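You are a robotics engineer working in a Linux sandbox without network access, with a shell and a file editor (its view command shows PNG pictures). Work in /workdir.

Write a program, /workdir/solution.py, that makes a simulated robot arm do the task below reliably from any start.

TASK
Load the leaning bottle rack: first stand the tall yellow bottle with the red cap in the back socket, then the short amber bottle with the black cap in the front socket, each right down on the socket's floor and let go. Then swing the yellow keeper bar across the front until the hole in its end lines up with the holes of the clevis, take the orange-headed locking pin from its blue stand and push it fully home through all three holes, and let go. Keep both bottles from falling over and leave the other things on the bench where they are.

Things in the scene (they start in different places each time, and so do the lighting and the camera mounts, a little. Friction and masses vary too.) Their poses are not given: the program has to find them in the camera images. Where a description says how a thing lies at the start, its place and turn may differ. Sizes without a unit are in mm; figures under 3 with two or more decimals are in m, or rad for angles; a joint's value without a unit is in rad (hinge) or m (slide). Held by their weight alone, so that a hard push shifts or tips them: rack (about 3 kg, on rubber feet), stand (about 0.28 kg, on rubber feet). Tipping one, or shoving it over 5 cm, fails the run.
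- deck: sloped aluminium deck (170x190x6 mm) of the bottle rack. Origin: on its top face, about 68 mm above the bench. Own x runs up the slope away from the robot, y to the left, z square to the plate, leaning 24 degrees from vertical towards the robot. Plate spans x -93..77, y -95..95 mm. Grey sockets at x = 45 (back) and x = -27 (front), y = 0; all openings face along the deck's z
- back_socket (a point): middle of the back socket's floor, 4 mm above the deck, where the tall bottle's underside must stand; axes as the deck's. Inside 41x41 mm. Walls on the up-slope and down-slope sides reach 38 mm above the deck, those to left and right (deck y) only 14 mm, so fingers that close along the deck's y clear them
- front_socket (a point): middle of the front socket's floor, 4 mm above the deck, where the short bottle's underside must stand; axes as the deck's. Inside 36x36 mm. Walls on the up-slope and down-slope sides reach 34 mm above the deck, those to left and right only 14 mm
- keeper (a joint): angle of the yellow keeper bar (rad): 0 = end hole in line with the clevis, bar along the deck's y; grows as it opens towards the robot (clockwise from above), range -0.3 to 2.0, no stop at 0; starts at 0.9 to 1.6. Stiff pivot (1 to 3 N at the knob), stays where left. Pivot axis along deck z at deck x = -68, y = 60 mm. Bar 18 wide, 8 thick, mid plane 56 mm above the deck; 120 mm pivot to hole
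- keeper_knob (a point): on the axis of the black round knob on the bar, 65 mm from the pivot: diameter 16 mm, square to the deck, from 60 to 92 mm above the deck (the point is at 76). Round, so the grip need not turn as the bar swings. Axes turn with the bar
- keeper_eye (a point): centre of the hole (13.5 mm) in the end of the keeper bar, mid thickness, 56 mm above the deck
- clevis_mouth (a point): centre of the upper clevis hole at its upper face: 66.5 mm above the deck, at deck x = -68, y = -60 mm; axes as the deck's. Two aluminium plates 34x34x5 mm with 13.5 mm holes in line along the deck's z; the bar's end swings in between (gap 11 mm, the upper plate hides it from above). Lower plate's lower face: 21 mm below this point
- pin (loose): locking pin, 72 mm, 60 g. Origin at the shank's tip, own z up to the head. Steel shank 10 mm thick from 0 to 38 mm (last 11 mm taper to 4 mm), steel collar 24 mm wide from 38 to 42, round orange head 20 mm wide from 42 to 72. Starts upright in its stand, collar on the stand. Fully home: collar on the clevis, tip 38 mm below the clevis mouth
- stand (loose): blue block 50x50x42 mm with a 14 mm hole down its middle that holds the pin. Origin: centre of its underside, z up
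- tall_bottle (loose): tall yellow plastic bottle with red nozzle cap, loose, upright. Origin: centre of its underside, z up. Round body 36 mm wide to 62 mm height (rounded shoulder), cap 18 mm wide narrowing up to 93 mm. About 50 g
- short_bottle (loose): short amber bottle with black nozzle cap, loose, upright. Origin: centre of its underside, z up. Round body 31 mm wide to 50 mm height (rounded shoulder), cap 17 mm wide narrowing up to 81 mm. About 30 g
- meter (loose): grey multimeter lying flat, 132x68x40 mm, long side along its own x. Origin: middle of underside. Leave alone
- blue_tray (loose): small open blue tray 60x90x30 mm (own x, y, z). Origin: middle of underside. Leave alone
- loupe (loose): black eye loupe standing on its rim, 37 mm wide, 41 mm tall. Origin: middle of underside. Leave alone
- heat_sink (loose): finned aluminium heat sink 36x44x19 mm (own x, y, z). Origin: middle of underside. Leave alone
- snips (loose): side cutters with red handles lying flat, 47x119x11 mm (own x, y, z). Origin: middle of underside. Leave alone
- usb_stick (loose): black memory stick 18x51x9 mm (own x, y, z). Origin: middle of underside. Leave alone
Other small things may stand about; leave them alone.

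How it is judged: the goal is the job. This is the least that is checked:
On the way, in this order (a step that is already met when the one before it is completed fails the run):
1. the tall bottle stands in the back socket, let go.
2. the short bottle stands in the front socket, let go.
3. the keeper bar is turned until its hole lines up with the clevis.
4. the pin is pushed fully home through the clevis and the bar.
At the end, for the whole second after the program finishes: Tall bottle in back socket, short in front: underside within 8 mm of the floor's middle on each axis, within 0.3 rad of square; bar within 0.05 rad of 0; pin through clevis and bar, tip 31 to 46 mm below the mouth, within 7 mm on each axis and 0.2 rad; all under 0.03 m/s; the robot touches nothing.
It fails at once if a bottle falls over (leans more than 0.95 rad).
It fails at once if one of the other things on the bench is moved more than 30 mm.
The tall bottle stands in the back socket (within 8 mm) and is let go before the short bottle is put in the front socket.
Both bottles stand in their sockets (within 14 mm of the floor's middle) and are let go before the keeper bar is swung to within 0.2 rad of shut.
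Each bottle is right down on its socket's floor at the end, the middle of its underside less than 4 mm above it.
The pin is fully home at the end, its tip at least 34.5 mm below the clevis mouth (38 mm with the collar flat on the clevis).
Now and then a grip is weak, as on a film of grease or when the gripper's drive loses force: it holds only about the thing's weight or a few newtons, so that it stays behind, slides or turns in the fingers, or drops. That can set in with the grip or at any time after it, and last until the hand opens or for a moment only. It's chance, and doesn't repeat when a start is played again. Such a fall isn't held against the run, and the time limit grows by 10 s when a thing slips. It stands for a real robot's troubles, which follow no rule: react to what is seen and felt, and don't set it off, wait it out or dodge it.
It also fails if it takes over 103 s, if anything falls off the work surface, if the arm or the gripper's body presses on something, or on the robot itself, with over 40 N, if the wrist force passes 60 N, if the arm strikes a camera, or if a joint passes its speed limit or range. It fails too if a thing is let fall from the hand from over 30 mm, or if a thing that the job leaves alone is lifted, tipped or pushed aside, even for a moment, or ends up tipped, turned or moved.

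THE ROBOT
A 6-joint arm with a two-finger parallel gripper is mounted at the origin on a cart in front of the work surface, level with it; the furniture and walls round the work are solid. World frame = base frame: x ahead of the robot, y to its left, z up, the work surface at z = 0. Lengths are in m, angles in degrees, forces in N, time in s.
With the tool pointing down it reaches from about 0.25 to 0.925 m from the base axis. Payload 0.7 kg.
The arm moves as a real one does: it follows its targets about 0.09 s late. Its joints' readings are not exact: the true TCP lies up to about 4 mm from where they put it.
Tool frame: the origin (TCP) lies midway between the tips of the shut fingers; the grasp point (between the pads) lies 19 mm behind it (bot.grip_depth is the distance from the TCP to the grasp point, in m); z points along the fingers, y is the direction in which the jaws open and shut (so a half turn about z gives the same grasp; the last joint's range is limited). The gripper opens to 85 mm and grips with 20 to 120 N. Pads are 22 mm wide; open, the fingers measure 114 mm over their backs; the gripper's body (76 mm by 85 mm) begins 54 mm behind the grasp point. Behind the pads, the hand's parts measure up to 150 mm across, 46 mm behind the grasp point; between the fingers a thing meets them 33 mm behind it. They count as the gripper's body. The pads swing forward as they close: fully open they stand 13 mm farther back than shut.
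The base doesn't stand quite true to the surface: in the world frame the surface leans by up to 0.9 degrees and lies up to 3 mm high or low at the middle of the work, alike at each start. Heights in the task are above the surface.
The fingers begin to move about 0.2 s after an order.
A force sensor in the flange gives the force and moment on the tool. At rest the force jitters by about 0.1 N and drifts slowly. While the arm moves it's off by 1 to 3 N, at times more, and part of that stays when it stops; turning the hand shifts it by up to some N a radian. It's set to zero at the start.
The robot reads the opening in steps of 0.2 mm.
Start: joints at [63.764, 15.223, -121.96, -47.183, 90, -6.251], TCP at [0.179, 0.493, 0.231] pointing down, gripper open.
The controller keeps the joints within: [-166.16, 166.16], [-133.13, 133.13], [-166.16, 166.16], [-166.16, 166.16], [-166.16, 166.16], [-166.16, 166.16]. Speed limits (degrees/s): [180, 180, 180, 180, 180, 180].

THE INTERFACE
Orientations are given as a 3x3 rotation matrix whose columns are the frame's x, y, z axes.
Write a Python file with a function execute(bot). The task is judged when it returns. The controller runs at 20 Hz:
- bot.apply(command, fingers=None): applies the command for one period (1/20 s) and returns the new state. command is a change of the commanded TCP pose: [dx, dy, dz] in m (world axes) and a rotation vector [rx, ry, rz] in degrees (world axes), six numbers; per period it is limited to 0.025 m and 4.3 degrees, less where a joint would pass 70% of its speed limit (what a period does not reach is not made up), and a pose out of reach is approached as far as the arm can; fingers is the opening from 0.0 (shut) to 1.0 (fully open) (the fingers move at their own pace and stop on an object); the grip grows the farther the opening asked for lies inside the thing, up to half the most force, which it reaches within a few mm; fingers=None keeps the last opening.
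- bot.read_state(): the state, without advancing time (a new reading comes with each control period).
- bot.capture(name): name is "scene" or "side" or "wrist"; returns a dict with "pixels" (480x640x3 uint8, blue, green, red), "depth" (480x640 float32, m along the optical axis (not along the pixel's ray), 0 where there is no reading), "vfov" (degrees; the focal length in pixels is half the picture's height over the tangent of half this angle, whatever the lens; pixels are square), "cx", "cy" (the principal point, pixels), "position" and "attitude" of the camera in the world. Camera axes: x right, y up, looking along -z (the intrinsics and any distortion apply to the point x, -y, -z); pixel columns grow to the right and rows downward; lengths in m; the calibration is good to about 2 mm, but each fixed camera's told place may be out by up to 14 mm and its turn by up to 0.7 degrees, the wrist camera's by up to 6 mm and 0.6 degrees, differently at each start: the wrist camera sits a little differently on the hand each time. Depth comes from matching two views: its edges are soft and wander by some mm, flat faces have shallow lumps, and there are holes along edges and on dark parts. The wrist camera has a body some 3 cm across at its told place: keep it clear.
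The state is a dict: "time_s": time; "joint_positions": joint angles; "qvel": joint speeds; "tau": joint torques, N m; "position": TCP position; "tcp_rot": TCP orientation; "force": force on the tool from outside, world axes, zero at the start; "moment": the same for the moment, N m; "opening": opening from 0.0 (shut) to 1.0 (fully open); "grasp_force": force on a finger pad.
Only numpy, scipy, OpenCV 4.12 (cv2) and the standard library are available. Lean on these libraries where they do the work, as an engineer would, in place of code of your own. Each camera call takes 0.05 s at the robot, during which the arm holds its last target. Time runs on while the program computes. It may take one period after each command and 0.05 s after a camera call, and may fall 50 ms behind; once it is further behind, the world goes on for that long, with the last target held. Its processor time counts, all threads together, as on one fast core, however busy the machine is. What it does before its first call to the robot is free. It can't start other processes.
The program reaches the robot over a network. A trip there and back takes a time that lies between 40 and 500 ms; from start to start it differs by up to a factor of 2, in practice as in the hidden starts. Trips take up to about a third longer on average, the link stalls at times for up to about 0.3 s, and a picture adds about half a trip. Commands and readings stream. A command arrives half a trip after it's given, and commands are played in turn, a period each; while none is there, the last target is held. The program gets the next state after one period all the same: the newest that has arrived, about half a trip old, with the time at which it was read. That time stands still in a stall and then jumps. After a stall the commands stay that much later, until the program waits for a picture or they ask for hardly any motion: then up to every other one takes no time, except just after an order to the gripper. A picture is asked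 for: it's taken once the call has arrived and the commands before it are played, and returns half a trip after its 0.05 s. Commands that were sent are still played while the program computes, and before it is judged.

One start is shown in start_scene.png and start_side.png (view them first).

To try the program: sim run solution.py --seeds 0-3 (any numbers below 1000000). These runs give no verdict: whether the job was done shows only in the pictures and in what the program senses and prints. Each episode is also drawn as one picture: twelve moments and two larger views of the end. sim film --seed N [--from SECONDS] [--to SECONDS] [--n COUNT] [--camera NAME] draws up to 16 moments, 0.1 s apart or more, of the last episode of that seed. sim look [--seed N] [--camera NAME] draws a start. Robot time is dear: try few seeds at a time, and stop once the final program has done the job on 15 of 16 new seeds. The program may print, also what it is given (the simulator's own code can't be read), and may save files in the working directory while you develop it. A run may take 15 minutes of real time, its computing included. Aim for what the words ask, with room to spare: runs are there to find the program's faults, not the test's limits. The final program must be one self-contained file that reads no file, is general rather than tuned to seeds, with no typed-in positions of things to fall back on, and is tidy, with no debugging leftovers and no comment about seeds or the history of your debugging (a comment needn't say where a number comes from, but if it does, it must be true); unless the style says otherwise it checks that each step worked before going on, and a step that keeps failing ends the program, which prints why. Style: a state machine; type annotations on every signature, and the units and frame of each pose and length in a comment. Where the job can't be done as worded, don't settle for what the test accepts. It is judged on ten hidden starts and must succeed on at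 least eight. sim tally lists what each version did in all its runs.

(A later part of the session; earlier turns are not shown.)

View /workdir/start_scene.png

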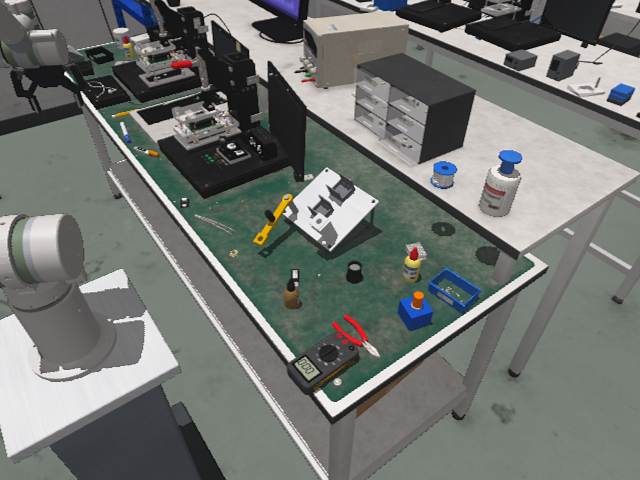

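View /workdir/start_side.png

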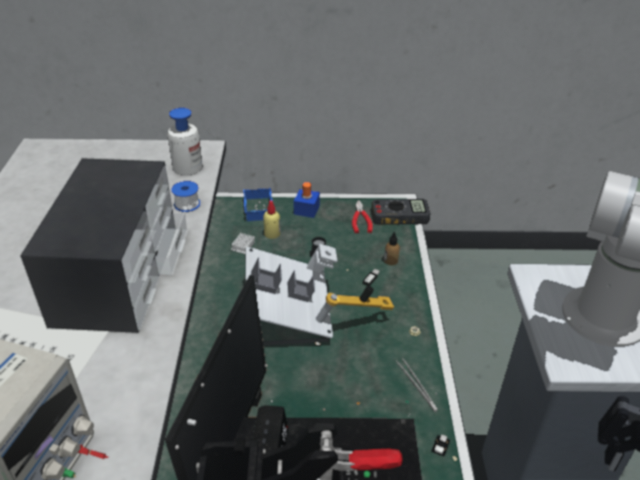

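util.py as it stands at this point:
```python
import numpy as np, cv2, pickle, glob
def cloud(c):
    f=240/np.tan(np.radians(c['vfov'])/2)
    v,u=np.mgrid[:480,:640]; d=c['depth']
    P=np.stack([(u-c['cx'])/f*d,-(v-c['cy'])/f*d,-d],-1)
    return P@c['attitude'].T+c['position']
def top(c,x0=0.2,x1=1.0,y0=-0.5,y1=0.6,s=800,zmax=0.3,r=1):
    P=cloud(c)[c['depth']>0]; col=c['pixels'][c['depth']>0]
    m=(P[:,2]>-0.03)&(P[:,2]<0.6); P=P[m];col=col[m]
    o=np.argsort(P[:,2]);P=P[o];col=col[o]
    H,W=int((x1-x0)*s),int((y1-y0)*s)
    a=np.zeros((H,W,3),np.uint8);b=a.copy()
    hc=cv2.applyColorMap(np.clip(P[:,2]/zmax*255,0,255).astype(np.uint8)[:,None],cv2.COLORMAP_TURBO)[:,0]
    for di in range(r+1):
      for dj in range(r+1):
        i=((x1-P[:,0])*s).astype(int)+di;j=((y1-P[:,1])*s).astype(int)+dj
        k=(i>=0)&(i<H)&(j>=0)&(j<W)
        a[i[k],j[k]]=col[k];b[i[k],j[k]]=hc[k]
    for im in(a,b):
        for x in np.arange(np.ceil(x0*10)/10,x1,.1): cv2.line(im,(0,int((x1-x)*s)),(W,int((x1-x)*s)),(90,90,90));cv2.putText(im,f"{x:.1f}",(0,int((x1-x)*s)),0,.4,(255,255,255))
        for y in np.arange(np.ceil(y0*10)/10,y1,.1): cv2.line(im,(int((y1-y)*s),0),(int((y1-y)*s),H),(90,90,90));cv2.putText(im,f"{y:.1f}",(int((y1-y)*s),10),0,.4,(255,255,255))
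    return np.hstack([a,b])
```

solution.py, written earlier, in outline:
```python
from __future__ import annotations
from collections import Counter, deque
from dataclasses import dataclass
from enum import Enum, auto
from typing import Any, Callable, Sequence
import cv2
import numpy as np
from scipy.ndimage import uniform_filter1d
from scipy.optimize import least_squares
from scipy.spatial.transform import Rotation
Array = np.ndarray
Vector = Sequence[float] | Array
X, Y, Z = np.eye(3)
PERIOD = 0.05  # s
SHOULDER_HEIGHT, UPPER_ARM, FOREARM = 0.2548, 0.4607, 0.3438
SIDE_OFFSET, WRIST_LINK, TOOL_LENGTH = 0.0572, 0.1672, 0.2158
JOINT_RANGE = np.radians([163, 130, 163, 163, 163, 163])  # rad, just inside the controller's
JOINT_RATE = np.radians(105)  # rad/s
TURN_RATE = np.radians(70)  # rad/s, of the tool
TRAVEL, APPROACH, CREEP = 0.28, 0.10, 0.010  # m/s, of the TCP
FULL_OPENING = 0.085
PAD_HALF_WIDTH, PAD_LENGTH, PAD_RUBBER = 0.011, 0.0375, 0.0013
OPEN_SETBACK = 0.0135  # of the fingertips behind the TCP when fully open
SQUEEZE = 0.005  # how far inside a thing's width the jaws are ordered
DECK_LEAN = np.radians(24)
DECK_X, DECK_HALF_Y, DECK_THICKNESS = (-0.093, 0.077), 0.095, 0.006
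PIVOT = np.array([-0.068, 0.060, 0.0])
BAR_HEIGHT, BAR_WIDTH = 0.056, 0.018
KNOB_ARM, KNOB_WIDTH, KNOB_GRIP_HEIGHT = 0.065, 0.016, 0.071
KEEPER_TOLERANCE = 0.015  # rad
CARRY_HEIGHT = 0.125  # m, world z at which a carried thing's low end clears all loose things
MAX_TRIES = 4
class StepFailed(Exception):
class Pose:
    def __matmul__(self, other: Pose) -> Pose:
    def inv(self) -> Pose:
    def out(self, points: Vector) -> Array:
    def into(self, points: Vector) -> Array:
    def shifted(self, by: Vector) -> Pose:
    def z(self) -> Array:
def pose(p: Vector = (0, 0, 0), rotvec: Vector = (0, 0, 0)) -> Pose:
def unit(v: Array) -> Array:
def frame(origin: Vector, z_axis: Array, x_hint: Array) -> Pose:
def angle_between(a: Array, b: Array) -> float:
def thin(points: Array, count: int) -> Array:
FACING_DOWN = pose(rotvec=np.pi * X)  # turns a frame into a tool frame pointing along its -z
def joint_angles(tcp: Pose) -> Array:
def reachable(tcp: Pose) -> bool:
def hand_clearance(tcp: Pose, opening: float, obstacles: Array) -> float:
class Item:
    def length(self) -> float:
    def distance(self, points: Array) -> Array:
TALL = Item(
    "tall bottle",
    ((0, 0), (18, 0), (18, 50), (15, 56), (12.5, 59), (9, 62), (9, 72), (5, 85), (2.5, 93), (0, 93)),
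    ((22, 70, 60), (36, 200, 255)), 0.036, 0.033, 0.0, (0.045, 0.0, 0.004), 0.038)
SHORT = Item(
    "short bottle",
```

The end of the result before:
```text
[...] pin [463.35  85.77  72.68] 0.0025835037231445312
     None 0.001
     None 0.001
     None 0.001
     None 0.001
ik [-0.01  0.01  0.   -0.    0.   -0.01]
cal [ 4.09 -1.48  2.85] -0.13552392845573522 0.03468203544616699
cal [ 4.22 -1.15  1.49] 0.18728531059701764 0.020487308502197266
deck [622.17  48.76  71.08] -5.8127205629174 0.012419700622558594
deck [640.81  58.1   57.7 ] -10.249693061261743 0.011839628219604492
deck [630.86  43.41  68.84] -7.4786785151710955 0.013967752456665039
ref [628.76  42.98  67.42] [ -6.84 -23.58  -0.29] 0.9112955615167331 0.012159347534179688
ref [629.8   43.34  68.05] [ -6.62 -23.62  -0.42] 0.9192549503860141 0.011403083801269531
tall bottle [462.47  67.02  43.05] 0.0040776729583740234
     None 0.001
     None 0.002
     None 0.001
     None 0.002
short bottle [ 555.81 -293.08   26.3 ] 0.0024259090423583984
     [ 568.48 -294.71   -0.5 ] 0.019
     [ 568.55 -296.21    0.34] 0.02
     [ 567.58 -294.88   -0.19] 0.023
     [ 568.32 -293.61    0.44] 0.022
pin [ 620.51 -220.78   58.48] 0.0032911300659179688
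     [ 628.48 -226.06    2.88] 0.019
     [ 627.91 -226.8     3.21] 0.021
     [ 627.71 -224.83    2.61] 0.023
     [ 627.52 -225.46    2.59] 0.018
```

```bash
cd /workdir; cat > t6.py <<'E'
from util import *; import solution as S, time
from solution import *
np.set_printoptions(precision=2,suppress=True)
def V(c): return View(c,Pose(c['position'],c['attitude']*[1,-1,-1]))
rows=[]
for f in sorted(glob.glob('data/p1*')):
    caps,log=pickle.load(open(f,'rb'))
    r=[]
    for j,box in ((0,(150,350,220,460)),):
        v=V(caps[j]);a=v.pixels.copy()
        m=np.dstack([v.coloured(i.colour) for i in (TALL,SHORT,PIN)]).astype(np.uint8)*255
        so=np.dstack([v.solid*255,(v.hsv[...,1]<50)*255,v.solid*255]).astype(np.uint8)
        r+=[cv2.resize(x[box[0]:box[1],box[2]:box[3]],None,fx=2.5,fy=2.5,interpolation=0) for x in (a,m,so)]
    rows.append(np.hstack(r))
    for j in (0,4,8):
        v=V(caps[j]);h=v.hsv.reshape(-1,3);P=cloud(caps[j]).reshape(-1,3);k=(h[:,0]>5)&(h[:,0]<38)&(h[:,1]>70)&(P[:,2]>.012)&(P[:,2]<.13)&(abs(P[:,1]+.1)<.3)&(P[:,0]>.3)&(P[:,0]<.75)
        from scipy.cluster.hierarchy import fclusterdata
        h=h[k][::2];P=P[k][::2];L=fclusterdata(P[:,:2],.012,'distance')
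        for l in np.unique(L):
            if (L==l).sum()>15: print(j,P[L==l].mean(0),(L==l).sum(),np.percentile(h[L==l],[10,50,90],axis=0).T.astype(int).tolist())
cv2.imwrite('pics/t.png',np.vstack(rows))
E
python3 t6.py
```

View /workdir/pics/t.png

```text
0 [0.51 0.08 0.07] 149 [[21, 23, 26], [177, 247, 255], [134, 218, 251]]
0 [ 0.59 -0.34  0.04] 124 [[17, 19, 21], [108, 126, 142], [76, 94, 137]]
0 [ 0.59 -0.25  0.04] 124 [[26, 27, 29], [86, 134, 139], [120, 135, 227]]
0 [ 0.43 -0.2   0.07] 59 [[11, 11, 17], [166, 218, 255], [140, 147, 253]]
0 [ 0.38 -0.36  0.02] 94 [[20, 21, 22], [82, 161, 214], [63, 94, 133]]
4 [0.51 0.08 0.07] 1453 [[23, 25, 26], [199, 255, 255], [151, 247, 249]]
4 [ 0.59 -0.22  0.04] 774 [[27, 27, 28], [123, 127, 129], [138, 169, 225]]
4 [ 0.43 -0.2   0.07] 435 [[13, 14, 16], [234, 255, 255], [137, 150, 247]]
8 [ 0.43 -0.2   0.07] 510 [[14, 17, 24], [219, 255, 255], [184, 255, 255]]
8 [ 0.59 -0.32  0.04] 815 [[17, 18, 20], [120, 137, 154], [111, 146, 189]]
8 [ 0.59 -0.23  0.05] 811 [[27, 28, 30], [88, 114, 123], [170, 238, 254]]
0 [0.46 0.09 0.06] 186 [[22, 25, 27], [184, 255, 255], [144, 249, 254]]
0 [ 0.58 -0.29  0.04] 150 [[25, 26, 28], [133, 153, 157], [121, 177, 240]]
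0 [ 0.62 -0.22  0.03] 87 [[16, 17, 19], [101, 165, 173], [75, 110, 158]]
0 [ 0.41 -0.21  0.06] 61 [[11, 12, 16], [228, 255, 255], [147, 168, 251]]
4 [0.46 0.1  0.07] 1562 [[23, 25, 28], [191, 255, 255], [150, 248, 254]]
4 [ 0.41 -0.21  0.07] 47 [[9, 13, 16], [170, 242, 255], [132, 236, 253]]
4 [ 0.62 -0.2   0.04] 554 [[15, 17, 19], [97, 105, 135], [91, 112, 153]]
4 [ 0.58 -0.27  0.03] 434 [[26, 26, 26], [120, 122, 124], [118, 121, 125]]
8 [ 0.42 -0.21  0.08] 440 [[6, 17, 20], [151, 186, 204], [209, 255, 255]]
8 [ 0.62 -0.21  0.04] 623 [[16, 17, 18], [124, 141, 152], [114, 159, 223]]
8 [ 0.58 -0.28  0.05] 1144 [[25, 27, 30], [94, 124, 132], [161, 227, 255]]
0 [0.5  0.1  0.07] 155 [[20, 22, 24], [208, 255, 255], [105, 218, 247]]
0 [ 0.47 -0.13  0.05] 87 [[21, 26, 28], [110, 147, 154], [108, 142, 207]]
0 [ 0.56 -0.29  0.03] 96 [[17, 18, 21], [127, 154, 165], [70, 92, 134]]
0 [ 0.62 -0.22  0.06] 54 [[11, 12, 16], [208, 255, 255], [136, 150, 255]]
4 [0.5  0.08 0.07] 1653 [[22, 24, 25], [195, 255, 255], [136, 244, 247]]
4 [ 0.48 -0.12  0.05] 777 [[26, 26, 28], [123, 131, 134], [103, 133, 232]]
4 [ 0.56 -0.28  0.02] 93 [[18, 18, 19], [137, 143, 150], [78, 85, 94]]
4 [ 0.62 -0.22  0.07] 407 [[12, 14, 17], [214, 255, 255], [139, 177, 254]]
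8 [ 0.56 -0.29  0.04] 614 [[16, 18, 20], [116, 141, 158], [97, 141, 192]]
8 [ 0.62 -0.22  0.07] 583 [[14, 15, 24], [228, 255, 255], [147, 251, 255]]
```

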